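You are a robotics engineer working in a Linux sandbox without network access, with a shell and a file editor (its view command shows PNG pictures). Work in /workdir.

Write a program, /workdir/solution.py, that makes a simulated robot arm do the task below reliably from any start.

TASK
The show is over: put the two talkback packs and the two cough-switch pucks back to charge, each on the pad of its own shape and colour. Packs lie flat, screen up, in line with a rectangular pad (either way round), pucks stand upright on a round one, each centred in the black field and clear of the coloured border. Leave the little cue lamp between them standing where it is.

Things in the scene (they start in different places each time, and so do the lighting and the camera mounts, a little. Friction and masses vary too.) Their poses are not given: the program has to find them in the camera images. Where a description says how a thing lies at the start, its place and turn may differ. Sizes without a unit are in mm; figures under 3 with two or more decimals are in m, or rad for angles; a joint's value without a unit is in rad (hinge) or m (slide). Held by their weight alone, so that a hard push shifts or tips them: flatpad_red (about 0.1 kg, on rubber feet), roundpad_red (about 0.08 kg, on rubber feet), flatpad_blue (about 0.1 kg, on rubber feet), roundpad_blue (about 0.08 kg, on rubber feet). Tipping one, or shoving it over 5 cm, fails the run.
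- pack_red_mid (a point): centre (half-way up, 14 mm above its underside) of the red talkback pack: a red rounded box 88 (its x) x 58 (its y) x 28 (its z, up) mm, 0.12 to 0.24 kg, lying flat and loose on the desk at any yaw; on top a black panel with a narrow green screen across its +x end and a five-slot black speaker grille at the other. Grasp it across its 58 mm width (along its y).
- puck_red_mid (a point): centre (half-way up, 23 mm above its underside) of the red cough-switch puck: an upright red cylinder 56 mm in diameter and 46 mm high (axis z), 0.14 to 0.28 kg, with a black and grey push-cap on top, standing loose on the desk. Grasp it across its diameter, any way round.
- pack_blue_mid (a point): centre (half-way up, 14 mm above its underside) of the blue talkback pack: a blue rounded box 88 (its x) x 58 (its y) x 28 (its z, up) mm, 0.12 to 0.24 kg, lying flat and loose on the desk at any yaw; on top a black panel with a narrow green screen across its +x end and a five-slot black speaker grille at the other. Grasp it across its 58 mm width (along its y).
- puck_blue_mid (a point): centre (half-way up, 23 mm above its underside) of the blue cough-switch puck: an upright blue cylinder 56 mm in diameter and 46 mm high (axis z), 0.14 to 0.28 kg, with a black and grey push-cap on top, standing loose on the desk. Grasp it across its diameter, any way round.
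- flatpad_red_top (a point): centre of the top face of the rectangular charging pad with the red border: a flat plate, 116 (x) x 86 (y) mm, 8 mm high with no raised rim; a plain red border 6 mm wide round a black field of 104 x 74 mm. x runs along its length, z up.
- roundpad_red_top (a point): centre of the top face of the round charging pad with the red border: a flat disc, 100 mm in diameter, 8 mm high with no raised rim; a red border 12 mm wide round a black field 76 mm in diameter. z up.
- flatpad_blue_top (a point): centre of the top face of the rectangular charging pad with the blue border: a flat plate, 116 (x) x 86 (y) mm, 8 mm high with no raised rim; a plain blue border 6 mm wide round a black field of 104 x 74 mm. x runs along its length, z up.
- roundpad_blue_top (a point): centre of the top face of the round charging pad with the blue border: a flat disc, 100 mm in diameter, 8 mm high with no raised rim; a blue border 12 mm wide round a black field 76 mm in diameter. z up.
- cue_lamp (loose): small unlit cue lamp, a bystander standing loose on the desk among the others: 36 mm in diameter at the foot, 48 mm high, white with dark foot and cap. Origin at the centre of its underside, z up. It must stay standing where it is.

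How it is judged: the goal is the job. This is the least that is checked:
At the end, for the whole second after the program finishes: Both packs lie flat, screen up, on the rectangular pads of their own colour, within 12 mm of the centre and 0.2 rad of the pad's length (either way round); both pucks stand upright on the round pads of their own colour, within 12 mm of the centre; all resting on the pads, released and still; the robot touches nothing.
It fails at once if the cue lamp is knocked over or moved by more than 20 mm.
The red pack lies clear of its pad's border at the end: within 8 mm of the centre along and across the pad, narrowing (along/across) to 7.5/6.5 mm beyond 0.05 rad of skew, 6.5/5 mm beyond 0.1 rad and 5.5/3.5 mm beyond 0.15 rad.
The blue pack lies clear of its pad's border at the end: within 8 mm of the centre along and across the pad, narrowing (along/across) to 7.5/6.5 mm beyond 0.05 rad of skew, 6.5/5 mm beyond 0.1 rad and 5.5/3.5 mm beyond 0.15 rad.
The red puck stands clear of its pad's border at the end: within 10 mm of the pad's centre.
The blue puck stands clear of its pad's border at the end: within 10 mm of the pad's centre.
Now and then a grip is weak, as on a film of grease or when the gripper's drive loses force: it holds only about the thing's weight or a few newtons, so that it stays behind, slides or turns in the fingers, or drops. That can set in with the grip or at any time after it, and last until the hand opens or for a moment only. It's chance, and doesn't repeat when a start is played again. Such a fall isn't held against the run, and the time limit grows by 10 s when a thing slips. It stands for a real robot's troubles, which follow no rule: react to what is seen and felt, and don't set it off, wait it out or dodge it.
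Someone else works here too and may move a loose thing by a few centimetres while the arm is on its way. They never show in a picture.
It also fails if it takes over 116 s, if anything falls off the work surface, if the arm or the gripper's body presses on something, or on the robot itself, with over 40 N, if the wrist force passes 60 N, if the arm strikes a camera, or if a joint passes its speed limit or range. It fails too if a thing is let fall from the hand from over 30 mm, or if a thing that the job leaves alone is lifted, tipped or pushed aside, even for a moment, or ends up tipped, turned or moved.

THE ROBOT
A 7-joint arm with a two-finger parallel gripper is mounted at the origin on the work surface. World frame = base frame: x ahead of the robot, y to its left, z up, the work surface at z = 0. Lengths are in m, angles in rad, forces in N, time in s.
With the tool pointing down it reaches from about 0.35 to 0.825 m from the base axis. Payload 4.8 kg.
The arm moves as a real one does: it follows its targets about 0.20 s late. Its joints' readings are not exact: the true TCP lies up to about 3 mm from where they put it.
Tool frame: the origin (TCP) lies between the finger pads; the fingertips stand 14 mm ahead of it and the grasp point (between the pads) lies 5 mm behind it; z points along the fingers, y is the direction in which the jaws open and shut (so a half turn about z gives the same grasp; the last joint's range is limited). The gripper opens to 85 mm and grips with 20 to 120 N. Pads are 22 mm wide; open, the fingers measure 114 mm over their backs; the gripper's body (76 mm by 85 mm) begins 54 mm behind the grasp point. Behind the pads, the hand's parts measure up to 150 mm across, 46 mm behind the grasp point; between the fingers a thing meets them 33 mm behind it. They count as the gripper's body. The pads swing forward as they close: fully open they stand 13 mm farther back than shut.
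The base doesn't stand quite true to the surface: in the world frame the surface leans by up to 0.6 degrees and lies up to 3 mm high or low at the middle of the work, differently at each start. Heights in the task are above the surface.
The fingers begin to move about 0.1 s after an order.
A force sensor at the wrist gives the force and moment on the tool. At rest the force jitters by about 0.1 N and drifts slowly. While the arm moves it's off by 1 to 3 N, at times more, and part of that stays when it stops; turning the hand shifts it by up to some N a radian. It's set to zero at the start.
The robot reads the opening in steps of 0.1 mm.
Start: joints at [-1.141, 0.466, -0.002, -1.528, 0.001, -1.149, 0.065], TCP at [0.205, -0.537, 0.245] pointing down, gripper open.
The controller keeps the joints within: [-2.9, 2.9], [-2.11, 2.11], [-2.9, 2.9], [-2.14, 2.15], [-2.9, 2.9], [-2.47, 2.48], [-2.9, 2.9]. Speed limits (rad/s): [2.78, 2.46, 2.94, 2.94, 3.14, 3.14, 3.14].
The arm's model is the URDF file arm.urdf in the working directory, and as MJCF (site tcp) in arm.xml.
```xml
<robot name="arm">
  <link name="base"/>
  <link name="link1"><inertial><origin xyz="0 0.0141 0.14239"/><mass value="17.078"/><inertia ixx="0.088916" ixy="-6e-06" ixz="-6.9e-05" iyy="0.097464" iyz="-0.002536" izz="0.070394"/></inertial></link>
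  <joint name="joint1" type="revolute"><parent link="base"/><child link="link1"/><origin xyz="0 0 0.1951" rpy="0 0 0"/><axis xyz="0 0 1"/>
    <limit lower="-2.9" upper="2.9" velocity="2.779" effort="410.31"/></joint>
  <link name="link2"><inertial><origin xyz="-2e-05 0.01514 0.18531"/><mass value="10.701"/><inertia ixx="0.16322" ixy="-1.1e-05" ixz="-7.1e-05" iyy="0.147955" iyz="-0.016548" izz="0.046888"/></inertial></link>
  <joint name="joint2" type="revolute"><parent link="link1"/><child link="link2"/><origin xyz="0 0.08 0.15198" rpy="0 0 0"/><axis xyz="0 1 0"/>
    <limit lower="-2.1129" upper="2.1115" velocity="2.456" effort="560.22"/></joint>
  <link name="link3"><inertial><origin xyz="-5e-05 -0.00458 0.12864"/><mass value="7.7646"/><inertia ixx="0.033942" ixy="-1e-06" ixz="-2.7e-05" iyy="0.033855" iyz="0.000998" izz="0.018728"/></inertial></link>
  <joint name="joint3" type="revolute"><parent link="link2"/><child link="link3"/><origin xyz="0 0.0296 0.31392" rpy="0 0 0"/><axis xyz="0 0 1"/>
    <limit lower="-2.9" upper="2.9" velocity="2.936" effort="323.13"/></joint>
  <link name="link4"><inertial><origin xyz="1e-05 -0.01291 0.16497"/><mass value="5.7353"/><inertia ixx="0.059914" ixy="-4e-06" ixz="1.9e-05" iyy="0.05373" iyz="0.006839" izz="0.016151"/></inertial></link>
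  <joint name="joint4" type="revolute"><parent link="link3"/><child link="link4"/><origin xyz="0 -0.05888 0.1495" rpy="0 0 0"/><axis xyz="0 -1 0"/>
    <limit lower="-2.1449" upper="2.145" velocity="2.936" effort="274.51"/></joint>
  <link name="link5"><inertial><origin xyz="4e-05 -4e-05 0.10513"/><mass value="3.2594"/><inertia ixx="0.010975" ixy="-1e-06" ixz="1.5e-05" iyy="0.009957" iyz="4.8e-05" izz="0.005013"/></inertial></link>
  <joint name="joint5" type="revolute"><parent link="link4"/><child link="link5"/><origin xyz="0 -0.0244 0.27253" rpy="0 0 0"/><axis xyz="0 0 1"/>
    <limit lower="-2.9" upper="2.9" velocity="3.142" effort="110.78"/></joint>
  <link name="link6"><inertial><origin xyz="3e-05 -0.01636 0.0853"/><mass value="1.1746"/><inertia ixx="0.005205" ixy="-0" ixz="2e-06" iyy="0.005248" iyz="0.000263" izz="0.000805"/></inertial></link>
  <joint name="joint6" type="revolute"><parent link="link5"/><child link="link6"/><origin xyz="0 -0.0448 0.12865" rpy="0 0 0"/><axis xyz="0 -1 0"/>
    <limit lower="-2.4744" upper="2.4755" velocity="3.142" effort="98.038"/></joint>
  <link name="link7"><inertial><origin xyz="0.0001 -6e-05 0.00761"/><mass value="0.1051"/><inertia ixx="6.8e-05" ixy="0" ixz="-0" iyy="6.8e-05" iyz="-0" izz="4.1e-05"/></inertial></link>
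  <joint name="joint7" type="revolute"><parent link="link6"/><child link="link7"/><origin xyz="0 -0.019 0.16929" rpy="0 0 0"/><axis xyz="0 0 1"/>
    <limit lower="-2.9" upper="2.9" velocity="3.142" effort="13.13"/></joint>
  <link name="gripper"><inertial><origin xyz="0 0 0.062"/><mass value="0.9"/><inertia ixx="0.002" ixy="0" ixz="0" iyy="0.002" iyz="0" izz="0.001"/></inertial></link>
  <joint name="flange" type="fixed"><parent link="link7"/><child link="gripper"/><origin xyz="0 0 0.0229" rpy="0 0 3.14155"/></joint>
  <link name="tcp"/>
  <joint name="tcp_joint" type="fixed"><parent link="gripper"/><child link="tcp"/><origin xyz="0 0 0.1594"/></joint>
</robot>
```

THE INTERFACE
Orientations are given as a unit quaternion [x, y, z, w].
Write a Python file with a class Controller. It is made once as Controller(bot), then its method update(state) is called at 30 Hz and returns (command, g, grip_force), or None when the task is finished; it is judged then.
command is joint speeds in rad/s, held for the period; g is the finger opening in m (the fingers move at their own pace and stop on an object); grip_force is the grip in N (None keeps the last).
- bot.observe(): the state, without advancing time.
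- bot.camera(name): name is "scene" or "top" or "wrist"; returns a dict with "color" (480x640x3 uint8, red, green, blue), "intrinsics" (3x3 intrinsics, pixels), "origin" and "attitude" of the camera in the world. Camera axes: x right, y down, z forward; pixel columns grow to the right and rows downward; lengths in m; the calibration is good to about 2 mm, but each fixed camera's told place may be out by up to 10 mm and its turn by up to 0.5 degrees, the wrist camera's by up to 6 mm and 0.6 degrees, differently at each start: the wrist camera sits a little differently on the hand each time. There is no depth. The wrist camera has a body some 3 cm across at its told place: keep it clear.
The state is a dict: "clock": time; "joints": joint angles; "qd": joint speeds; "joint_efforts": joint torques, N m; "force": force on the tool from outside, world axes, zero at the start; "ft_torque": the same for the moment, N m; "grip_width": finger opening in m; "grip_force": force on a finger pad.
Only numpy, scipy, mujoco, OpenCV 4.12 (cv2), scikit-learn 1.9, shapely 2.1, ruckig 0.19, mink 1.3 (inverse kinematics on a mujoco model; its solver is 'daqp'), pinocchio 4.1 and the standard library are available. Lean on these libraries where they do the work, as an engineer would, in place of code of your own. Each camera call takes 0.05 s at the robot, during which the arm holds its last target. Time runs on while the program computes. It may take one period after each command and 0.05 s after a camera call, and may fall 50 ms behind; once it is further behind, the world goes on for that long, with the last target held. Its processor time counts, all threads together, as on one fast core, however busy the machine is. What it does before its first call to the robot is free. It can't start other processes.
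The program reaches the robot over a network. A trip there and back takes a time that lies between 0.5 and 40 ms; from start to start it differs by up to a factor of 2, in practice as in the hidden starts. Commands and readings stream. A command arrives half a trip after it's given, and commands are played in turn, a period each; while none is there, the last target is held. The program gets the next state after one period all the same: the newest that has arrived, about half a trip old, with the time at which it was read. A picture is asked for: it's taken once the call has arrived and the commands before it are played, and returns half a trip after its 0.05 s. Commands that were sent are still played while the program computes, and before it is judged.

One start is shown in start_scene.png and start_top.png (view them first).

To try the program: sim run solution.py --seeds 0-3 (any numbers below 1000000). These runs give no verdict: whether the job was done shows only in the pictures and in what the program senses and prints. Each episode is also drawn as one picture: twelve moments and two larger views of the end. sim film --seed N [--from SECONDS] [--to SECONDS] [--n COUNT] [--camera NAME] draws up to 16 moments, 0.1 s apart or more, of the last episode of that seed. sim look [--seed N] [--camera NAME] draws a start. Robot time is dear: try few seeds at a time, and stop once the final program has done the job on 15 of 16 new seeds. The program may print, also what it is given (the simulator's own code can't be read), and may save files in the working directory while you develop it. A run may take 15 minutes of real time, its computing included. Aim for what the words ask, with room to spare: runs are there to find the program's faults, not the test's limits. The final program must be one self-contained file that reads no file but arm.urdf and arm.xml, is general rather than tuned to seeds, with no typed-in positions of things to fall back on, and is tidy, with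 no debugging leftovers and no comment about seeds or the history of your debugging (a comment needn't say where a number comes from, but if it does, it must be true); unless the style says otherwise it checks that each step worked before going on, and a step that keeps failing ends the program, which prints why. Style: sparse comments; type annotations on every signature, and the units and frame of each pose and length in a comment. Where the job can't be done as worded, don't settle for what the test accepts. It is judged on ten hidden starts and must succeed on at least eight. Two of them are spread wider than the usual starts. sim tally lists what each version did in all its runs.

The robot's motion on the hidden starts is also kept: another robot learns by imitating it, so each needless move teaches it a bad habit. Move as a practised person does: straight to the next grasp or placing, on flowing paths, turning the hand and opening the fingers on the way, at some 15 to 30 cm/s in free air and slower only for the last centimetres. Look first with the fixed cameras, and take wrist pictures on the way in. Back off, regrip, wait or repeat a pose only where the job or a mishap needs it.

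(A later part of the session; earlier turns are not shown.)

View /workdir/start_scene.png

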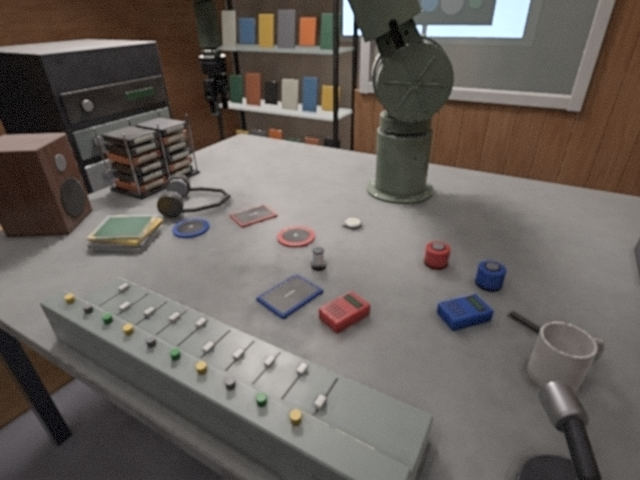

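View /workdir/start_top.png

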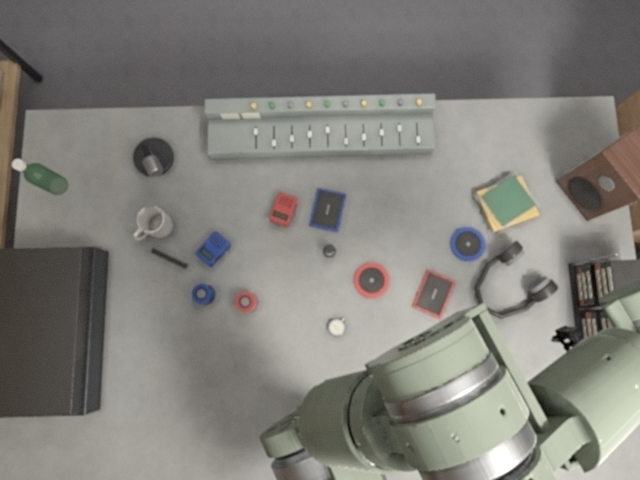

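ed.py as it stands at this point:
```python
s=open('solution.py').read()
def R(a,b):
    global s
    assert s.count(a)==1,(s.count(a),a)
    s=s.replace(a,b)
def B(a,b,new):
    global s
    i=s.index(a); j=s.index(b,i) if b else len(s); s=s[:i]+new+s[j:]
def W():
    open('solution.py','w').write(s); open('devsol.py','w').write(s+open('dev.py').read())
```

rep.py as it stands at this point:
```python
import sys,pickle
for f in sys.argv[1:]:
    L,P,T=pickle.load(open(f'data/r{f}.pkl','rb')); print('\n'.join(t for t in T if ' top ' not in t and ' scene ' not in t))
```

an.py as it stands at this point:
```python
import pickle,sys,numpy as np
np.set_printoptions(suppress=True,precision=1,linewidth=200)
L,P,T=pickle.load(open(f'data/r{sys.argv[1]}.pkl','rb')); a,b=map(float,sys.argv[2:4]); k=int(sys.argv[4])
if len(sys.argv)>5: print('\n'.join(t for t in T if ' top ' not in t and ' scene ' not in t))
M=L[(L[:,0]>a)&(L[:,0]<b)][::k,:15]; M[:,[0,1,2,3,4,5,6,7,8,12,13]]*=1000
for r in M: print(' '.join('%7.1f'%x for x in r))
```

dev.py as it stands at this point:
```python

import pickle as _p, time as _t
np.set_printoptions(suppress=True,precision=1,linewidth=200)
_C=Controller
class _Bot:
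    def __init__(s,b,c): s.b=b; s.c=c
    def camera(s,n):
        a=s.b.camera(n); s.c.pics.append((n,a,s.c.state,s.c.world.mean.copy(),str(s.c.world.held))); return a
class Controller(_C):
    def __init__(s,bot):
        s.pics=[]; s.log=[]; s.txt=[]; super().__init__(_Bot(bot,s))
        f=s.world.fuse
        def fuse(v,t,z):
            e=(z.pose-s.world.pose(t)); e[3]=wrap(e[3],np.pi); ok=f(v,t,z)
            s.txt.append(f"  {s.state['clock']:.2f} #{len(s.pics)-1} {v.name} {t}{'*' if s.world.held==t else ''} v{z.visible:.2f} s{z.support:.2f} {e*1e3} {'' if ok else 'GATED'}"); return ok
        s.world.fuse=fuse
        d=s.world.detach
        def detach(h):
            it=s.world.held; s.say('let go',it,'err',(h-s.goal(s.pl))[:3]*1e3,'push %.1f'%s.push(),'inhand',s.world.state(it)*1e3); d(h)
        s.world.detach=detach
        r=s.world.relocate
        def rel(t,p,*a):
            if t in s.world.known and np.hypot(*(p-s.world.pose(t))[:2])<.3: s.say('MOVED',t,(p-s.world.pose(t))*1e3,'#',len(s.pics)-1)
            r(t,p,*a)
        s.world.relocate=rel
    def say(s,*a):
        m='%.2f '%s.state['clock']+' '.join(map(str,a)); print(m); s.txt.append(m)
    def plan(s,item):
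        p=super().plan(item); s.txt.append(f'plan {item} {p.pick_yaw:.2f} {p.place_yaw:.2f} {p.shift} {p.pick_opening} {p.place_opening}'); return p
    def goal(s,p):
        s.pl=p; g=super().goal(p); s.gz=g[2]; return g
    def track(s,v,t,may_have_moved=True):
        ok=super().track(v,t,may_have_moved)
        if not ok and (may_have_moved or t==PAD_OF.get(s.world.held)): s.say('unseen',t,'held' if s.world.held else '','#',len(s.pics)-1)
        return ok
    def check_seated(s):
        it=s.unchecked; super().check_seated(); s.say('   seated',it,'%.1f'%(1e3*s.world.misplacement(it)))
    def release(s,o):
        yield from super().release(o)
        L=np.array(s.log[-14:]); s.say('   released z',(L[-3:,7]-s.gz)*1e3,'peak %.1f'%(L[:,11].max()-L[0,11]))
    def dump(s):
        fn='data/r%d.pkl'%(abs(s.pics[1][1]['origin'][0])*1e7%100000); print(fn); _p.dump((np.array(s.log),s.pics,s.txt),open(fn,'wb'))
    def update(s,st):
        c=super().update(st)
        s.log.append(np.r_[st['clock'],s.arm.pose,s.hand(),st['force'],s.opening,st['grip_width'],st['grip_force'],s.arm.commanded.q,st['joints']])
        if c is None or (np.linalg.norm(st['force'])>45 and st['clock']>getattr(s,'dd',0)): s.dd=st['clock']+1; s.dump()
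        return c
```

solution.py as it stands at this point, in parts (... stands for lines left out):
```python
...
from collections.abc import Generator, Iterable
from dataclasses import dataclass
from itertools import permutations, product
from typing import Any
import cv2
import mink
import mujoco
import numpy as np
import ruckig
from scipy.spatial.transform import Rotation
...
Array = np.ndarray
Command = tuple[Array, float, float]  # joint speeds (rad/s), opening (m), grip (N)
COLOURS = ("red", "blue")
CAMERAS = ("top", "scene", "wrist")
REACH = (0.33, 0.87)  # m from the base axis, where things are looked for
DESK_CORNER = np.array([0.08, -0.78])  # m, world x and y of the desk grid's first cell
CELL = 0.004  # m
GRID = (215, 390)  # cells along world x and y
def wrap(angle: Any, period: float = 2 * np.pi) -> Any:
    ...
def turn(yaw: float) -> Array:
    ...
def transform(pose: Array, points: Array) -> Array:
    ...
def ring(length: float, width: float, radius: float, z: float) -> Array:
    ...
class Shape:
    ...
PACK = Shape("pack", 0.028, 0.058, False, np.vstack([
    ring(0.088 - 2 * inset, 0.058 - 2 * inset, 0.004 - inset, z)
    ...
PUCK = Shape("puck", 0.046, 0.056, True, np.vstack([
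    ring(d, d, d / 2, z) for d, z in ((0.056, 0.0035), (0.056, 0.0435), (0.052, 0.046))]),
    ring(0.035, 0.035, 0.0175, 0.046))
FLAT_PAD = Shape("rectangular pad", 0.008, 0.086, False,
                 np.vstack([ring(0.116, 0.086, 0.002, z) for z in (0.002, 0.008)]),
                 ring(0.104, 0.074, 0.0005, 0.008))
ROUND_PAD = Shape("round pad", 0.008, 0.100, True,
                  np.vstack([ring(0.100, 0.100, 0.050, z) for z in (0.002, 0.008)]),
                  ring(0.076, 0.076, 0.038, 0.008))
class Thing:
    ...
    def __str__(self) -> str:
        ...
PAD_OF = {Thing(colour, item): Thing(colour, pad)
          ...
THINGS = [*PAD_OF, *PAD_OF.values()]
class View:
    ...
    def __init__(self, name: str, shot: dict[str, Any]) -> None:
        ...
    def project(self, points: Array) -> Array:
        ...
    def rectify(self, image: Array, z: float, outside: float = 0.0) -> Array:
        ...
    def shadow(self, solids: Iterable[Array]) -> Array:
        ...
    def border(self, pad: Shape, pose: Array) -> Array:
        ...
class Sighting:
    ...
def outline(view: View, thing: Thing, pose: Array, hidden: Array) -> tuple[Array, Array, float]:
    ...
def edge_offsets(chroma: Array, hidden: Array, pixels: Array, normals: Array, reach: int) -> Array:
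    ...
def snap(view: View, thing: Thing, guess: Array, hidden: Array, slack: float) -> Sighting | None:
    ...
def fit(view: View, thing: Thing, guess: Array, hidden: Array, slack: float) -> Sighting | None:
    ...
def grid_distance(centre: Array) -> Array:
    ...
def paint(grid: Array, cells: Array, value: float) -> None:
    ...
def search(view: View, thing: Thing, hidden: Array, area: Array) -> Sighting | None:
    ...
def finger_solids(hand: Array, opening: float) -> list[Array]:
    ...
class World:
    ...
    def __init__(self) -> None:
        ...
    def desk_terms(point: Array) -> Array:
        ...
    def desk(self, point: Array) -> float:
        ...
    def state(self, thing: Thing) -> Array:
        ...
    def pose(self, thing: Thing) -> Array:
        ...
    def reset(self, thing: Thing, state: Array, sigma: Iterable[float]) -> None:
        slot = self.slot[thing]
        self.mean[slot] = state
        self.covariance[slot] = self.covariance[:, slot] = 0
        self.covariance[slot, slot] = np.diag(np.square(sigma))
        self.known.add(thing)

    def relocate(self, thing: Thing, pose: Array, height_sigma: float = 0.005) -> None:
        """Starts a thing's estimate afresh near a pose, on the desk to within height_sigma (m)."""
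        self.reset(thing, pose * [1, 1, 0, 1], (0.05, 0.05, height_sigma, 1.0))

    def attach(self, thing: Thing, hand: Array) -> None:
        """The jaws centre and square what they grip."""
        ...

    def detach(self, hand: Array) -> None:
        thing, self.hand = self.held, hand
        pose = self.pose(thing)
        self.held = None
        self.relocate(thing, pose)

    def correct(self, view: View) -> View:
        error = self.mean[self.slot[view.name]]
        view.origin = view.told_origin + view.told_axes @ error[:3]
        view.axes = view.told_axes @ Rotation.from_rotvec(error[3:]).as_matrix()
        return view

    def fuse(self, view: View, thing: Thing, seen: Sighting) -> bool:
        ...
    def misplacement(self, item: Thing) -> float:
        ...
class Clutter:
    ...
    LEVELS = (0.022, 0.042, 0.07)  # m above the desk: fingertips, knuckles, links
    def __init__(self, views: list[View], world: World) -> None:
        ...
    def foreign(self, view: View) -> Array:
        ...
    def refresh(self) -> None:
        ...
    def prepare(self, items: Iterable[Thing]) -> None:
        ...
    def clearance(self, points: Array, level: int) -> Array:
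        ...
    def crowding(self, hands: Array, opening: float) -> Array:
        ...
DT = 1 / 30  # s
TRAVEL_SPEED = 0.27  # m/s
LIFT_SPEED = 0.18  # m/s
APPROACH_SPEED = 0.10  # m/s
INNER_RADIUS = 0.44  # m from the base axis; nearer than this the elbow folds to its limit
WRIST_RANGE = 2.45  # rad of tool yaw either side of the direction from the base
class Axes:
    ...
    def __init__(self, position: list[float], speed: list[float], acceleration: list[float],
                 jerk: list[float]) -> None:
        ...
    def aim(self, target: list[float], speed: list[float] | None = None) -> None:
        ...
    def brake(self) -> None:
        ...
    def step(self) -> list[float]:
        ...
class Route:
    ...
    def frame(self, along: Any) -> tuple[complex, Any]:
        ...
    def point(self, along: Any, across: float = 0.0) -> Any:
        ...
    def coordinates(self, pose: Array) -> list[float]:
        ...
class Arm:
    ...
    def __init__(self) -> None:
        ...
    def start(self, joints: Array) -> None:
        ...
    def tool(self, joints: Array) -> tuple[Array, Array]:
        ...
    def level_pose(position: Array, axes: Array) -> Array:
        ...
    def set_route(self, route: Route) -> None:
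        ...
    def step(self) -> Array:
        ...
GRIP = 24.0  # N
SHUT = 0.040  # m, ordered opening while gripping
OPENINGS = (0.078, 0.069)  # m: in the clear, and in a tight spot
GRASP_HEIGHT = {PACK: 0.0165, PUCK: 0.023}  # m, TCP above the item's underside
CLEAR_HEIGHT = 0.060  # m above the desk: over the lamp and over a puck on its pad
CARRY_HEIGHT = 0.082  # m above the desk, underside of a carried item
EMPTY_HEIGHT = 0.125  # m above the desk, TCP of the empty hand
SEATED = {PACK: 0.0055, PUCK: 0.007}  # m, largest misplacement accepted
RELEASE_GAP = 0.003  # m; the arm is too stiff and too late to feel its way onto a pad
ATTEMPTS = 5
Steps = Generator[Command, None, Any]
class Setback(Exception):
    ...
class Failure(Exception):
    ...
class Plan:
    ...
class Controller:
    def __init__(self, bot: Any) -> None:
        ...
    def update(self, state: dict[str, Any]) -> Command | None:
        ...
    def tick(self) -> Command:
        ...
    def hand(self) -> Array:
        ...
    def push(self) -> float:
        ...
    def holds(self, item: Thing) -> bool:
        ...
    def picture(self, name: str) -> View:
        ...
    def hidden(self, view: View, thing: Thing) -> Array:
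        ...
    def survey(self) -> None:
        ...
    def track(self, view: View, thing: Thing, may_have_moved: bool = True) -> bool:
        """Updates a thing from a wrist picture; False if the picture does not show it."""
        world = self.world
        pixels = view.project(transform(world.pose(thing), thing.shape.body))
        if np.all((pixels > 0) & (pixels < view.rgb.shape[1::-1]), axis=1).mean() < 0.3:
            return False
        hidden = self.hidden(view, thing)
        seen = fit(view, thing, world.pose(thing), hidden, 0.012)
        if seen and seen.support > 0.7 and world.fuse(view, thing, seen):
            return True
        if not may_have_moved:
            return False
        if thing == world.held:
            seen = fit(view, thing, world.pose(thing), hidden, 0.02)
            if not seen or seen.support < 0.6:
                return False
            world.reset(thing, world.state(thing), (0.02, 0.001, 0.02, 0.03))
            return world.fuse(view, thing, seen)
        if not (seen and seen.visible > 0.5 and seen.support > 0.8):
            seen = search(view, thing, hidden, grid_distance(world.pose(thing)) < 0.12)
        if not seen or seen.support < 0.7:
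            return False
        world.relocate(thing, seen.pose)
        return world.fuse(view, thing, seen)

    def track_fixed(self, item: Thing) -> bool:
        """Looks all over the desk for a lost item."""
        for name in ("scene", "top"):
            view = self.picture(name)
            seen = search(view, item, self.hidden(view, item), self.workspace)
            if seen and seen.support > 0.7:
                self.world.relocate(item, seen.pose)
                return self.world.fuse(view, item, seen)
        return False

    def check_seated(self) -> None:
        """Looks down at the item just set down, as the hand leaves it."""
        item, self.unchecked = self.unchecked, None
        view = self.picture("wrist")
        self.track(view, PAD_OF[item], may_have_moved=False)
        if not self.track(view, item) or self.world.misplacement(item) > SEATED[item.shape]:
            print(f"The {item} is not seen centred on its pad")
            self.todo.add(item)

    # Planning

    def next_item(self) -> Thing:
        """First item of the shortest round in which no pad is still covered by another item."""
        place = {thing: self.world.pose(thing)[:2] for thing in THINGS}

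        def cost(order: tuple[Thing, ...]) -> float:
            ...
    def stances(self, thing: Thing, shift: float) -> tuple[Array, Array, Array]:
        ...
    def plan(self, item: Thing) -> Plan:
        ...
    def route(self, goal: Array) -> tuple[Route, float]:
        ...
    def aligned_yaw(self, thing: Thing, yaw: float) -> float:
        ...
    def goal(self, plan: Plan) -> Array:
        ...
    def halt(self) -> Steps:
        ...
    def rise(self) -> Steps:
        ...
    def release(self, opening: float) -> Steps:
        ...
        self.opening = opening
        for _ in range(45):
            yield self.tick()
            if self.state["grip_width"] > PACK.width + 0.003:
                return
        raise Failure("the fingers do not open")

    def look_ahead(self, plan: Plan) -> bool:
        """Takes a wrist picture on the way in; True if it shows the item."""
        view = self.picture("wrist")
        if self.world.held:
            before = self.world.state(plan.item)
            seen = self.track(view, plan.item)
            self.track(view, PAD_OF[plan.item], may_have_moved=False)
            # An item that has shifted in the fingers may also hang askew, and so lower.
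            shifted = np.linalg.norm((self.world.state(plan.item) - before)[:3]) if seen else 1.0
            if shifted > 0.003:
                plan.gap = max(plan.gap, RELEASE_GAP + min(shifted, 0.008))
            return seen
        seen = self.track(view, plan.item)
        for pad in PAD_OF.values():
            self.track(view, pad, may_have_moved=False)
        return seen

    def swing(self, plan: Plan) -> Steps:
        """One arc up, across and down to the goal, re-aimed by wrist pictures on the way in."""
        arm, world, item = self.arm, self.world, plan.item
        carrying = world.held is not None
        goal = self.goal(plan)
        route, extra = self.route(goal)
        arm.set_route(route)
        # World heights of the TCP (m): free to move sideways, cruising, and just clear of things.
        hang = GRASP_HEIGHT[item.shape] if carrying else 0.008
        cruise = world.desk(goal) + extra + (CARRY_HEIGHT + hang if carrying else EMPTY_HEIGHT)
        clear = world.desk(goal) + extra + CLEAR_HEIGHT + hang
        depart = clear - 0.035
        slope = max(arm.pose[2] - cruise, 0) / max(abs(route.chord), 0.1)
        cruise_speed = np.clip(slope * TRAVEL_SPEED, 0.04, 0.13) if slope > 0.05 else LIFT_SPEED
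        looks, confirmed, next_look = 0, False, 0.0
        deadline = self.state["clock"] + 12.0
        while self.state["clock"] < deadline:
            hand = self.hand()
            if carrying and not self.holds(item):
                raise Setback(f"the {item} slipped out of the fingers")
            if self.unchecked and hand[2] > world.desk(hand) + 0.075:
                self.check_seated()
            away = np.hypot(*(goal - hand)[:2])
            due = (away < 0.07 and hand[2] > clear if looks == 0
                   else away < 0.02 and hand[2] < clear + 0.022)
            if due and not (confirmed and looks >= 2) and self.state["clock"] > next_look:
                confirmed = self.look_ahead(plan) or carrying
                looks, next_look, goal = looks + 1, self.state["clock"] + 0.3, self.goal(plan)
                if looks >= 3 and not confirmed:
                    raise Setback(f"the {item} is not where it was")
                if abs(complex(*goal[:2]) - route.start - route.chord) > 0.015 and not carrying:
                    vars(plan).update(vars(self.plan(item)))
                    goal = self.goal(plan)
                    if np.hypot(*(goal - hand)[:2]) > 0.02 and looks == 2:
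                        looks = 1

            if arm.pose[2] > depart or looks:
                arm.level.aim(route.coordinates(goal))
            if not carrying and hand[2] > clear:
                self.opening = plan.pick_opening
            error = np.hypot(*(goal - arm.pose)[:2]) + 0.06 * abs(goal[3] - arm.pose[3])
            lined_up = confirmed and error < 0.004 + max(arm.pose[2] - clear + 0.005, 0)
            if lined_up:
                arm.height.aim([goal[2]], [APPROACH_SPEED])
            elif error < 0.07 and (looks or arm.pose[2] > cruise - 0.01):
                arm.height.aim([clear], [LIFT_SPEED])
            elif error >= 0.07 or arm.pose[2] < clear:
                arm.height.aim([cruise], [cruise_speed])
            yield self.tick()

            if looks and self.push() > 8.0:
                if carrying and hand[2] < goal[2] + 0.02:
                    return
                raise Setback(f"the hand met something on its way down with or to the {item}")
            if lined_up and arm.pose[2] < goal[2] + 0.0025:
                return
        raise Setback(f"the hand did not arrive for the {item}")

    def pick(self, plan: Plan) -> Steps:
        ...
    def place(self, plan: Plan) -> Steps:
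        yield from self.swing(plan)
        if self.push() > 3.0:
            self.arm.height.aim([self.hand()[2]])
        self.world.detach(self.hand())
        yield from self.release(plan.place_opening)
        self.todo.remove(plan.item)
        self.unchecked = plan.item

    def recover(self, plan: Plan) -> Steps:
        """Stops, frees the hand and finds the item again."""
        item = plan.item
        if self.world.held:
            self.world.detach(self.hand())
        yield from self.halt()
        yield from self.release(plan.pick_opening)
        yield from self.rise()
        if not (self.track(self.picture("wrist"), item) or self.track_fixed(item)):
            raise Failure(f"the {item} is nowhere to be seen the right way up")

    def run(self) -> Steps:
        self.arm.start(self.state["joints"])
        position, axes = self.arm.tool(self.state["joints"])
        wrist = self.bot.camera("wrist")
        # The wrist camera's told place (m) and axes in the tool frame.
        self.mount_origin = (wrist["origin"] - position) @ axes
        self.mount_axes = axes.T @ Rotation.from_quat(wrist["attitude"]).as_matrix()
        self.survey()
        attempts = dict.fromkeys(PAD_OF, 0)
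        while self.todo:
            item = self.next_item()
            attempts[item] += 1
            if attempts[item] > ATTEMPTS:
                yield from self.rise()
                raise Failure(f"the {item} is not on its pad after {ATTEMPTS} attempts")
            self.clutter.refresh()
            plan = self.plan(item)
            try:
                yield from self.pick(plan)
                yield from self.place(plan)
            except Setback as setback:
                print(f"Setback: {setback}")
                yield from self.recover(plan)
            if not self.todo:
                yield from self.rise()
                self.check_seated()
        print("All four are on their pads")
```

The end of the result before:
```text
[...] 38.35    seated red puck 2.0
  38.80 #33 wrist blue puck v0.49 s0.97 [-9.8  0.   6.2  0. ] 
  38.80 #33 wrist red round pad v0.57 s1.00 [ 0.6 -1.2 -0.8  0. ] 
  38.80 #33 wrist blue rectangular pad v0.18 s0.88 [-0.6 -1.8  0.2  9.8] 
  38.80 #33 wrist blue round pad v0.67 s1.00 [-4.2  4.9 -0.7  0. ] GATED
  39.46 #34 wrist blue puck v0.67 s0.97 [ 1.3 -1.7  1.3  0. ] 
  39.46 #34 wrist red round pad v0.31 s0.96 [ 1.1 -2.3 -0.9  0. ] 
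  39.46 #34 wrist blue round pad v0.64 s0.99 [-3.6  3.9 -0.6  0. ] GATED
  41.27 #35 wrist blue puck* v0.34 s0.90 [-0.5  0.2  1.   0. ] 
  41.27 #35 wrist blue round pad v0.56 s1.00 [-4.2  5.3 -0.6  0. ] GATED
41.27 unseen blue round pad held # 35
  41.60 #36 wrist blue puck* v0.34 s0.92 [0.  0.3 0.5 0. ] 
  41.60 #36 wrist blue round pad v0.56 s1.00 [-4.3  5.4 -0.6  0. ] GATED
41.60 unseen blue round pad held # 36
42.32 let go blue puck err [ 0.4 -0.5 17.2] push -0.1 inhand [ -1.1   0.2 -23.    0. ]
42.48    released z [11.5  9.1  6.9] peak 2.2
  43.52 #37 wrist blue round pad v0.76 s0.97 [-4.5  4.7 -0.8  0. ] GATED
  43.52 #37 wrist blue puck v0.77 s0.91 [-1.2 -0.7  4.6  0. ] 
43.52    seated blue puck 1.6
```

```bash
cd /workdir; python - <<'E'
d=open('dev.py').read()
d=d.replace("def detach(h):","def detach(h,*a):").replace("; d(h)","; d(h,*a)")
open('dev.py','w').write(d)
from ed import *
B("    def detach(","    def correct",'''    def detach(self, hand: Array, rest: float) -> None:
        """The held thing comes to lie under the hand, `rest` (m) above the desk."""
        thing, self.hand = self.held, hand
        x, y, _, yaw = self.pose(thing)
        self.held = None
        self.reset(thing, np.array([x, y, rest, yaw]), (0.02, 0.02, 0.004, 0.5))

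''')
R("        self.track(view, PAD_OF[item], may_have_moved=False)\n        if not self.track(view, item) or self.world.misplacement(item) > SEATED[item.shape]:",
  "        self.track(view, PAD_OF[item], may_have_moved=False)\n        if not (self.track(view, item) and self.seated(item)):")
R("    # Seeing\n",'''    def seated(self, item: Thing) -> bool:
        return self.world.misplacement(item) < SEATED[item.shape]

    # Seeing
''')
B("        if not may_have_moved:\n","    def check_seated",'''        if thing == world.held:
            seen = fit(view, thing, world.pose(thing), hidden, 0.02)
            if not seen or seen.support < 0.6:
                return False
            world.reset(thing, world.state(thing), (0.02, 0.001, 0.02, 0.03))
            return world.fuse(view, thing, seen)
        if not (seen and seen.visible > 0.3 and seen.support > 0.85):
            near = grid_distance(world.pose(thing)) < 0.12
            seen = search(view, thing, hidden, near) if may_have_moved else None
        if not seen or seen.support < 0.7:
            return False
        world.relocate(thing, seen.pose, 0.005 if thing in PAD_OF else 0.0003)
        return world.fuse(view, thing, seen)

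    def track_fixed(self, thing: Thing) -> bool:
        """Looks all over the desk for a lost thing."""
        for name in ("scene", "top"):
            view = self.picture(name)
            seen = search(view, thing, self.hidden(view, thing), self.workspace)
            if seen and seen.support > 0.7:
                self.world.relocate(thing, seen.pose, 0.005 if thing in PAD_OF else 0.0003)
                return self.world.fuse(view, thing, seen)
        return False

    def check_all(self) -> None:
        """Puts back on the list any item that the scene camera shows to have left its pad."""
        view = self.picture("scene")
        for item in PAD_OF:
            pose, hidden = self.world.pose(item), self.hidden(view, item)
            there = fit(view, item, pose, hidden, 0.008)
            if there and there.support > 0.6 and np.hypot(*(there.pose - pose)[:2]) < 0.01:
                continue
            seen = search(view, item, hidden, grid_distance(pose) < 0.1)
            if seen and seen.support > 0.8 and np.hypot(*(seen.pose - pose)[:2]) > 0.015:
                print(f"The {item} has left its pad")
                self.world.relocate(item, seen.pose, 0.005)
                self.todo.add(item)

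''')
R("height_sigma: float = 0.005","height_sigma: float")
B("    def look_ahead","    def recover",'''    def look_at_item(self, plan: Plan) -> bool:
        """A wrist picture on the way to a grasp; True if it shows the item."""
        view = self.picture("wrist")
        before = self.world.pose(plan.item)
        seen = self.track(view, plan.item)
        for pad in PAD_OF.values():
            self.track(view, pad, may_have_moved=False)
        moved = self.world.pose(plan.item) - before
        if np.hypot(*moved[:2]) > 0.015 or abs(wrap(moved[3], np.pi)) > 0.3:
            vars(plan).update(vars(self.plan(plan.item)))
        return seen

    def look_at_pad(self, plan: Plan, overhead: bool) -> bool:
        """A wrist picture on the way to a pad, of the held item too; True if the pad is found."""
        view, pad = self.picture("wrist"), PAD_OF[plan.item]
        before = self.world.state(plan.item)
        # An item that has shifted in the fingers may also hang askew, and so lower.
        shifted = (np.linalg.norm((self.world.state(plan.item) - before)[:3])
                   if self.track(view, plan.item) else np.inf)
        if shifted > 0.003:
            plan.gap = max(plan.gap, RELEASE_GAP + min(shifted, 0.007))
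        return self.track(view, pad, may_have_moved=overhead) or (overhead and self.track_fixed(pad))

    def swing(self, plan: Plan) -> Steps:
        """One arc up, across and down to the goal, re-aimed by wrist pictures on the way in."""
        arm, world, item = self.arm, self.world, plan.item
        carrying = world.held is not None
        goal = self.goal(plan)
        route, extra = self.route(goal)
        arm.set_route(route)
        # World heights of the TCP (m): cruising, just clear of things, and free to set off sideways.
        hang = GRASP_HEIGHT[item.shape] if carrying else 0.008
        cruise = world.desk(goal) + extra + (CARRY_HEIGHT + hang if carrying else EMPTY_HEIGHT)
        clear = world.desk(goal) + extra + CLEAR_HEIGHT + hang
        depart = min(arm.pose[2] + 0.02, clear)
        slope = (arm.pose[2] - cruise) / max(abs(route.chord), 0.1)
        climb = float(np.clip(slope * TRAVEL_SPEED, 0.04, 0.13)) if slope > 0.05 else LIFT_SPEED
        looks, confirmed, settled, next_look = 0, False, False, 0.0
        deadline = self.state["clock"] + 12.0
        while self.state["clock"] < deadline:
            hand = self.hand()
            if carrying and not self.holds(item):
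                raise Setback(f"the {item} slipped out of the fingers")
            if self.unchecked and hand[2] > world.desk(hand) + 0.075:
                self.check_seated()

            away = np.hypot(*(goal - hand)[:2])
            due = (away < 0.02 and hand[2] < clear + 0.022 and arm.pose[2] < hand[2] + 0.003
                   if looks else away < 0.07 and hand[2] > clear - 0.005)
            if due and not settled and self.state["clock"] > next_look:
                confirmed = self.look_at_pad(plan, looks > 0) if carrying else self.look_at_item(plan)
                if confirmed and not carrying and self.seated(item):
                    raise Setback(f"the {item} needs no moving after all")
                goal, before = self.goal(plan), goal
                settled = confirmed and looks > 0 and np.hypot(*(goal - before)[:2]) < 0.01
                looks, next_look = looks + 1, self.state["clock"] + 0.3
                if looks >= 3 and not confirmed:
                    raise Setback(f"the {PAD_OF[item] if carrying else item} is not where it was")

            if arm.pose[2] > depart or looks:
                arm.level.aim(route.coordinates(goal))
            if not carrying and hand[2] > clear - 0.005:
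                self.opening = plan.pick_opening
            error = np.hypot(*(goal - arm.pose)[:2]) + 0.06 * abs(goal[3] - arm.pose[3])
            lined_up = confirmed and error < 0.004 + max(arm.pose[2] - clear + 0.005, 0)
            if lined_up:
                arm.height.aim([goal[2]], [APPROACH_SPEED])
            elif error < 0.07:
                arm.height.aim([clear], [LIFT_SPEED])
            else:
                arm.height.aim([cruise], [climb])
            yield self.tick()

            if looks and self.push() > 8.0:
                if carrying and hand[2] < goal[2] + 0.02:
                    return
                raise Setback(f"the hand met something on its way down for the {item}")
            if lined_up and self.hand()[2] < goal[2] + 0.004:
                return
        raise Setback(f"the hand did not arrive for the {item}")

    def pick(self, plan: Plan) -> Steps:
        item = plan.item
        yield from self.swing(plan)
        for _ in range(30):
            self.opening = max(self.opening - 0.09 * DT, SHUT)
            yield self.tick()
            if self.opening == SHUT and self.holds(item):
                self.world.attach(item, self.hand())
                return
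        raise Setback(f"the fingers closed to {self.state['grip_width']:.3f} m on the {item}")

    def place(self, plan: Plan) -> Steps:
        yield from self.swing(plan)
        if self.push() > 3.0:
            self.arm.height.aim([self.hand()[2]])
        self.world.detach(self.hand(), PAD_OF[plan.item].shape.height)
        yield from self.release(plan.place_opening)
        self.todo.remove(plan.item)
        self.unchecked = plan.item

''')
R("            self.world.detach(self.hand())\n        yield from self.halt()","            self.world.detach(self.hand(), 0.0)\n        yield from self.halt()")
R('''the right way up")
''','''the right way up")
''')
B("        if not (self.track(self.picture(\"wrist\"), item) or","    def run(",'''        if self.track(self.picture("wrist"), item):
            if self.seated(item):
                self.todo.remove(item)
        elif not self.track_fixed(item):
            raise Failure(f"the {item} is nowhere to be seen the right way up")

''')
R("                self.check_seated()\n        print","                self.check_seated()\n                self.check_all()\n        print")
W()
E
sim run devsol.py --seeds 1-6
```

```text
seed 1: ran (35.36 s, 0.07 s of it while the program computed)
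  peaks (forces smoothed over 0.04 s; joint_speed as a share of its limit): {'wrist_N': 28.26, 'joint_speed': 0.4}
  printed:
    7.22 let go blue puck err [ 3.4 -0.3  3.3] push -0.5 inhand [ -1.5   0.  -22.   -0. ]
    7.38    released z [1.4 1.1 0.9] peak 3.0
    8.12    seated blue puck 2.2
    Setback: the red pack slipped out of the fingers
    11.38 let go red pack err [ 101.4 -301.5   17.5] push 0.6 inhand [   9.8    0.   -16.1 3141.6]
    12.38    released z [96.7 96.7 96.8] peak 0.0
    17.82 let go red pack err [-0.6 -0.1  3.8] push -0.6 inhand [   9.1   -0.1  -16.  3144.3]
    17.95    released z [2.3 1.2 0.5] peak 0.2
    18.72    seated red pack 1.6
    24.41 unseen blue rectangular pad held # 18
    26.05 let go blue pack err [-0.2  0.1  3.5] push 0.2 inhand [ -0.1  -0.  -16.7   3.2]
    26.18    released z [2.2 1.3 0.8] peak 0.6
    26.95    seated blue pack 0.2
    32.75 let go red puck err [-0.2 -0.4  4. ] push 0.2 inhand [  0.5  -0.  -23.2   0. ]
    32.92    released z [1.5 0.9 0.7] peak 2.7
    33.95    seated red puck 0.1
    All four are on their pads
    data/r85462.pkl
seed 2: ran (31.22 s, 0.05 s of it while the program computed)
  peaks (forces smoothed over 0.04 s; joint_speed as a share of its limit): {'wrist_N': 17.21, 'joint_speed': 0.35}; upsets: ['pack_red was moved 19 mm at 1.5 s']
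  printed:
    5.15 unseen red rectangular pad held # 5
    5.58 unseen red rectangular pad held # 6
    5.92 unseen red rectangular pad held # 9
    Setback: the red rectangular pad is not where it was
    5.92 let go red pack err [-0.4  0.7 55.7] push -0.2 inhand [   0.9   -0.1  -15.9 3135.3]
    6.28    released z [54.8 54.2 53.7] peak 1.4
    8.78 unseen blue puck  # 13
    9.38 MOVED blue puck [-24.3   1.8  -2.9   0. ] # 14
    12.99 MOVED blue round pad [-21.6   0.2  -3.7   0. ] # 16
    14.72 let go blue puck err [-1.5 -0.4  2.8] push -0.7 inhand [  1.   -0.3 -21.5   0. ]
    14.88    released z [0.4 0.  0. ] peak 1.5
    15.62    seated blue puck 2.7
    16.44 MOVED red puck [-25.2  -9.9  -4.4   0. ] # 19
    22.12 let go red puck err [ 0.5 -1.1  2.6] push -0.4 inhand [ -1.6   0.  -21.4   0. ]
    22.28    released z [0.8 0.6 0.6] peak 2.5
    23.02    seated red puck 1.9
    27.32 MOVED blue rectangular pad [ -8.5  -0.2  -0.7 -20.1] # 26
    28.48 let go blue pack err [-0.1  0.6  3.6] push -0.4 inhand [   1.1    0.1  -15.7 3142.4]
    28.65    released z [ 0.8  0.  -0.3] peak 1.2
    29.75    seated blue pack 0.5
    All four are on their pads
    data/r914.pkl
seed 3: ran (34.28 s)
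  peaks (forces smoothed over 0.04 s; joint_speed as a share of its limit): {'wrist_N': 35.79, 'joint_speed': 0.38}; upsets: ['pack_red was moved 25 mm at 5.4 s']
  printed:
    8.14 let go red puck err [-0.2 -0.5  3.1] push -0.5 inhand [  0.   -0.3 -22.3  -0. ]
    8.31    released z [1.1 0.7 0.6] peak 2.5
    9.04    seated red puck 0.3
    15.82 let go blue pack err [-0.3 -0.   3.2] push -0.6 inhand [  10.3   -0.   -15.9 6285.3]
    15.98    released z [1.1 0.6 0.4] peak 2.2
    16.75    seated blue pack 0.7
    17.64 MOVED red pack [ -12.6   20.4   -1.4 3153.9] # 13
    21.50 unseen red rectangular pad held # 15
    23.38 let go red pack err [-0.4  0.1  3.1] push -0.2 inhand [  -0.7   -0.   -16.4 3140.6]
    23.55    released z [1.1 0.6 0.5] peak 1.5
    24.32    seated red pack 1.0
    31.66 let go blue puck err [-0.4  0.1  2.6] push 0.0 inhand [ -0.3  -0.2 -22.7   0. ]
    31.82    released z [0.8 0.6 0.5] peak 3.1
    32.86    seated blue puck 0.3
    All four are on their pads
    data/r17263.pkl
seed 4: stopped at 7.65 s: the force at the wrist passed 60 N (7.65 s, 0.06 s of it while the program computed)
  peaks (forces smoothed over 0.04 s; joint_speed as a share of its limit): {'wrist_N': 72.41, 'joint_speed': 0.27}
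  printed:
    Setback: the blue puck slipped out of the fingers
    4.69 let go blue puck err [ -70.6 -641.8   32.8] push 0.8 inhand [  0.4   0.  -23.5   0. ]
    5.83    released z [95.4 95.4 95.4] peak 0.3
    Setback: the hand met something on its way down for the blue puck
seed 5: ran (34.53 s, 0.07 s of it while the program computed)
  peaks (forces smoothed over 0.04 s; joint_speed as a share of its limit): {'wrist_N': 23.79, 'joint_speed': 0.29}
  printed:
    6.75 let go blue puck err [-0.1 -0.3  2.7] push -0.0 inhand [   0.1   -0.   -22.4 3141.6]
    6.92    released z [0.9 0.6 0.6] peak 2.8
    7.65    seated blue puck 0.6
    Setback: the blue pack slipped out of the fingers
    10.82 let go blue pack err [-178.  -278.7   16. ] push 0.5 inhand [   0.1    0.   -16.3 3141.6]
    11.82    released z [97.3 97.4 97.4] peak 0.0
    17.48 let go blue pack err [-0.1  0.   2.5] push -0.8 inhand [  -0.6    0.2  -16.3 3141.5]
    17.62    released z [1.4 0.7 0.5] peak 0.3
    18.38    seated blue pack 0.2
    22.88 unseen red round pad held # 18
    24.55 let go red puck err [-0.4 -0.2  3.9] push -0.5 inhand [ -0.4  -0.1 -22.7  -0. ]
    24.72    released z [1.5 0.8 0.5] peak 1.6
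    25.45    seated red puck 1.5
    31.93 let go red pack err [ 2.5 -0.8  3.1] push -0.2 inhand [  -0.7    0.1  -15.7 6290.6]
    32.06    released z [2.4 2.1 1.9] peak 0.5
    33.12    seated red pack 2.2
    All four are on their pads
    data/r97872.pkl
seed 6: ran (30.36 s, 0.05 s of it while the program computed)
  peaks (forces smoothed over 0.04 s; joint_speed as a share of its limit): {'wrist_N': 27.76, 'joint_speed': 0.42}
  printed:
    6.72 unseen red round pad held # 5
    8.03 let go red puck err [-0.5  0.6  2.3] push -1.5 inhand [ -0.4  -0.  -23.   -0. ]
    8.19    released z [-0.1 -0.5 -0.5] peak 2.0
    8.93    seated red puck 1.4
    15.16 let go red pack err [-0.5 -0.6  3.3] push -0.4 inhand [  -0.7    0.2  -17.5 3141.5]
    15.29    released z [1.8 0.9 0.4] peak 0.2
    16.06    seated red pack 0.6
    21.69 let go blue puck err [-0.3  0.3  2.9] push -0.2 inhand [ -0.7  -0.1 -23.5   0. ]
    21.86    released z [1.1 0.8 0.7] peak 2.3
    22.59    seated blue puck 0.5
    27.72 let go blue pack err [-0.6  0.7  2.8] push -0.2 inhand [   0.4    0.   -15.8 3138.2]
    27.85    released z [1.6 0.8 0.4] peak 0.0
    28.95    seated blue pack 1.8
    All four are on their pads
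    data/r44116.pkl
seed 1 drawn, picture: /workdir/pics/film_24_1.png
seed 2 drawn, picture: /workdir/pics/film_24_2.png
seed 3 drawn, picture: /workdir/pics/film_24_3.png
seed 4 drawn, picture: /workdir/pics/film_24_4.png
seed 5 drawn, picture: /workdir/pics/film_24_5.png
seed 6 drawn, picture: /workdir/pics/film_24_6.png
6 run
```

```bash
cd /workdir; python rep.py 914 | head -30; sim film --seed 4 --from 3.6 --to 7.65 --n 16 --camera wrist; python an.py 97872 10 12.6 2
```

View /workdir/pics/film_24_4.png

```text
plan red pack -1.40 -0.31 0.0 0.078 0.078
  1.70 #3 wrist red pack v0.42 s0.93 [ 13.5  -5.4  -6.9 -24.1] 
  2.33 #4 wrist red pack v1.00 s0.81 [-1.1 -1.2  0.3 -0.8] 
  5.15 #5 wrist red pack* v0.32 s0.96 [-1.9 -5.3  2.2 -7.9] 
5.15 unseen red rectangular pad held # 5
  5.58 #6 wrist red pack* v0.30 s0.93 [  0.4  -0.    0.8 -10.8] 
5.58 unseen red rectangular pad held # 6
  5.92 #9 wrist red pack* v0.29 s0.93 [ 1.5  0.1  2.2 -1.6] 
5.92 unseen red rectangular pad held # 9
5.92 let go red pack err [-0.4  0.7 55.7] push -0.2 inhand [   0.9   -0.1  -15.9 3135.3]
6.28    released z [54.8 54.2 53.7] peak 1.4
  7.08 #12 wrist red pack v0.80 s0.92 [-0.7 -4.   5.3 -6.9] 
plan blue puck -0.46 -0.45 0.0 0.078 0.078
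8.78 unseen blue puck  # 13
  9.38 #14 wrist blue puck v1.00 s1.00 [-24.3   1.8  -2.9   0. ] GATED
9.38 MOVED blue puck [-24.3   1.8  -2.9   0. ] # 14
  9.38 #14 wrist blue puck v1.00 s1.00 [ 0.   0.  -2.7  0. ] 
plan blue puck -0.26 -0.25 0.0 0.078 0.078
  9.87 #15 wrist blue puck v1.00 s0.99 [ 0.2 -0.3  1.3  0. ] 
  12.99 #16 wrist blue puck* v0.28 s0.90 [ 1.3 -1.4  2.4  0. ] 
  12.99 #16 wrist blue round pad v0.42 s1.00 [-21.6   0.2  -3.7   0. ] GATED
12.99 MOVED blue round pad [-21.6   0.2  -3.7   0. ] # 16
  12.99 #16 wrist blue round pad v0.42 s1.00 [ 0.   0.  -3.7  0. ] 
  13.42 #17 wrist blue puck* v0.28 s0.93 [ 0.1 -0.4  0.4  0. ] 
  13.42 #17 wrist blue round pad v0.36 s0.98 [-0.2 -1.4  1.8  0. ] 
14.72 let go blue puck err [-1.5 -0.4  2.8] push -0.7 inhand [  1.   -0.3 -21.5   0. ]
14.88    released z [0.4 0.  0. ] peak 1.5
plan red puck 1.12 0.86 0.0 0.078 0.078
  15.62 #18 wrist blue round pad v0.62 s0.99 [ 0.2 -1.2 -0.1  0. ] 
  15.62 #18 wrist blue puck v0.67 s0.97 [-0.8  1.  -1.2  0. ] 
picture: /workdir/pics/part_0_4.png
10016.7   477.4  -229.7    12.5 -1552.1   477.4  -229.5    12.3 -1553.4     1.3     0.1     0.1    51.0    63.6     0.0
10083.3   477.4  -229.7    12.5 -1552.1   477.6  -229.6    12.3 -1553.4    -1.3     3.6    27.0    45.0    57.8    18.0
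10150.0   477.4  -229.7    12.5 -1552.1   477.6  -229.6    12.3 -1553.4    -0.8     2.4    23.7    40.0    57.6    23.8
10216.7   477.4  -229.7    12.6 -1552.1   477.6  -229.6    12.3 -1553.4    -0.9     2.0    22.9    40.0    57.6    23.8
10283.3   477.4  -229.7    13.5 -1552.1   477.5  -229.6    12.2 -1553.4     1.3     0.3    -0.2    40.0    57.5    27.6
10350.0   477.4  -229.7    15.8 -1552.1   477.5  -229.6    12.2 -1553.4     1.2     0.2    -0.4    40.0    57.8    12.6
10416.7   477.4  -229.7    20.3 -1552.1   477.5  -229.6    12.2 -1553.4     1.3     0.1    -0.7    40.0    57.9     9.2
10483.3   477.4  -229.7    26.9 -1552.1   477.7  -229.7    12.6 -1553.4     1.0     0.2    -1.0    40.0    57.9     8.9
10550.0   477.4  -229.7    35.8 -1552.1   478.4  -229.9    14.0 -1553.4     1.8    -0.1    -1.1    40.0    57.9     8.5
10616.7   477.4  -229.6    46.4 -1551.5   477.3  -229.5    17.4 -1553.4     1.6     0.3    -1.5    40.0    57.9     7.5
10683.3   477.7  -228.8    58.1 -1547.3   476.1  -229.0    23.1 -1553.4     1.1     0.4    -1.4    40.0    57.9     6.1
10750.0   478.2  -226.8    70.1 -1536.1   475.2  -228.7    31.2 -1553.4     1.9     0.5    -1.2    40.0    57.8     5.8
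10816.7   479.4  -222.8    82.0 -1514.6   474.2  -228.2    41.3 -1551.7     1.5     0.5    -0.6    40.0    50.5     0.0
10883.3   481.1  -216.8    93.2 -1483.9   473.2  -227.8    52.7 -1548.2     0.7    -0.1    -0.4    40.0    40.9     0.0
10950.0   483.2  -209.7   103.1 -1447.4   473.1  -227.4    64.8 -1540.2     1.0     0.1     0.1    40.0    40.0     0.0
11016.7   485.7  -201.9   110.8 -1408.7   474.4  -225.3    77.2 -1523.8     0.8    -0.3     0.8    40.0    40.0     0.0
11083.3   488.3  -194.2   116.3 -1371.3   476.3  -221.1    88.9 -1499.1     1.5     0.4     0.6    40.0    40.0     0.0
11150.0   490.7  -187.2   119.7 -1338.8   478.8  -215.3    99.5 -1466.7     1.2    -0.1     0.1    40.0    40.0     0.0
11216.7   492.7  -181.5   121.1 -1313.4   482.3  -208.0   108.4 -1430.5     1.0    -0.3    -0.0    40.0    40.0     0.0
11283.3   494.1  -177.7   121.5 -1295.3   485.8  -200.2   115.1 -1394.7     0.0     0.8    -0.2    40.0    40.0     0.0
11350.0   494.9  -175.7   121.5 -1284.6   489.0  -192.7   119.5 -1361.7     0.8     0.2     0.6    40.0    40.0     0.0
11416.7   495.2  -175.0   121.5 -1280.4   491.7  -186.1   121.5 -1333.5     0.5     0.5     0.6    40.0    40.0     0.0
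11483.3   495.2  -174.9   121.5 -1279.8   493.4  -181.1   122.0 -1311.8     0.3     0.6     0.3    40.0    40.0     0.0
11550.0   495.2  -174.9   121.5 -1279.8   494.6  -177.9   122.2 -1297.2     0.4     0.1     0.2    78.0    40.0     0.0
11616.7   495.2  -174.9   121.5 -1279.8   495.2  -176.2   122.4 -1288.7     0.6     0.3     0.3    78.0    40.0     0.0
11683.3   495.2  -174.9   121.5 -1279.8   495.5  -175.5   122.6 -1284.4     0.3    -0.1     0.4    78.0    43.6     0.0
11750.0   495.2  -174.9   121.5 -1279.8   495.8  -175.3   122.7 -1282.3     0.0    -0.2     0.0    78.0    53.2     0.0
11816.7   495.2  -174.9   121.5 -1279.9   495.9  -175.2   122.8 -1281.2     0.1    -0.3     0.1    78.0    62.9     0.0
11991.7   495.0  -175.2   121.3 -1281.8   496.0  -174.9   122.2 -1279.6     0.3    -0.0     0.1    78.0    78.0     0.0
12058.3   494.4  -176.4   121.0 -1289.1   495.9  -174.7   122.0 -1279.3     0.3     0.1    -0.0    78.0    78.0     0.0
12125.0   493.2  -179.1   121.0 -1305.2   495.9  -174.7   121.8 -1279.2     0.4    -0.1     0.0    78.0    78.0     0.0
12191.7   491.3  -183.8   120.9 -1330.7   495.8  -174.6   121.7 -1279.2     0.4    -0.0     0.0    78.0    78.0     0.0
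12258.3   488.8  -190.1   120.0 -1362.5   495.8  -174.6   121.7 -1285.1     0.4     0.2     0.1    78.0    78.0     0.0
12325.0   485.8  -197.3   117.7 -1396.8   495.4  -175.8   121.7 -1297.1     0.2     0.9     0.4    78.0    78.0     0.0
12391.7   482.8  -204.8   113.4 -1431.5   494.2  -179.4   121.7 -1318.0     1.1     0.4     0.4    78.0    78.0     0.0
12458.3   479.8  -212.2   107.6 -1466.0   491.7  -185.5   121.4 -1346.5     0.6     0.7     0.4    78.0    78.0     0.0
12525.0   477.2  -218.6   101.0 -1498.5   489.8  -193.9   120.3 -1379.9     0.8    -0.0     0.0    78.0    78.0     0.0
12591.7   475.1  -223.6    94.3 -1525.4   488.5  -203.0   117.8 -1415.2     0.7     0.1     0.3    78.0    78.0     0.0
```

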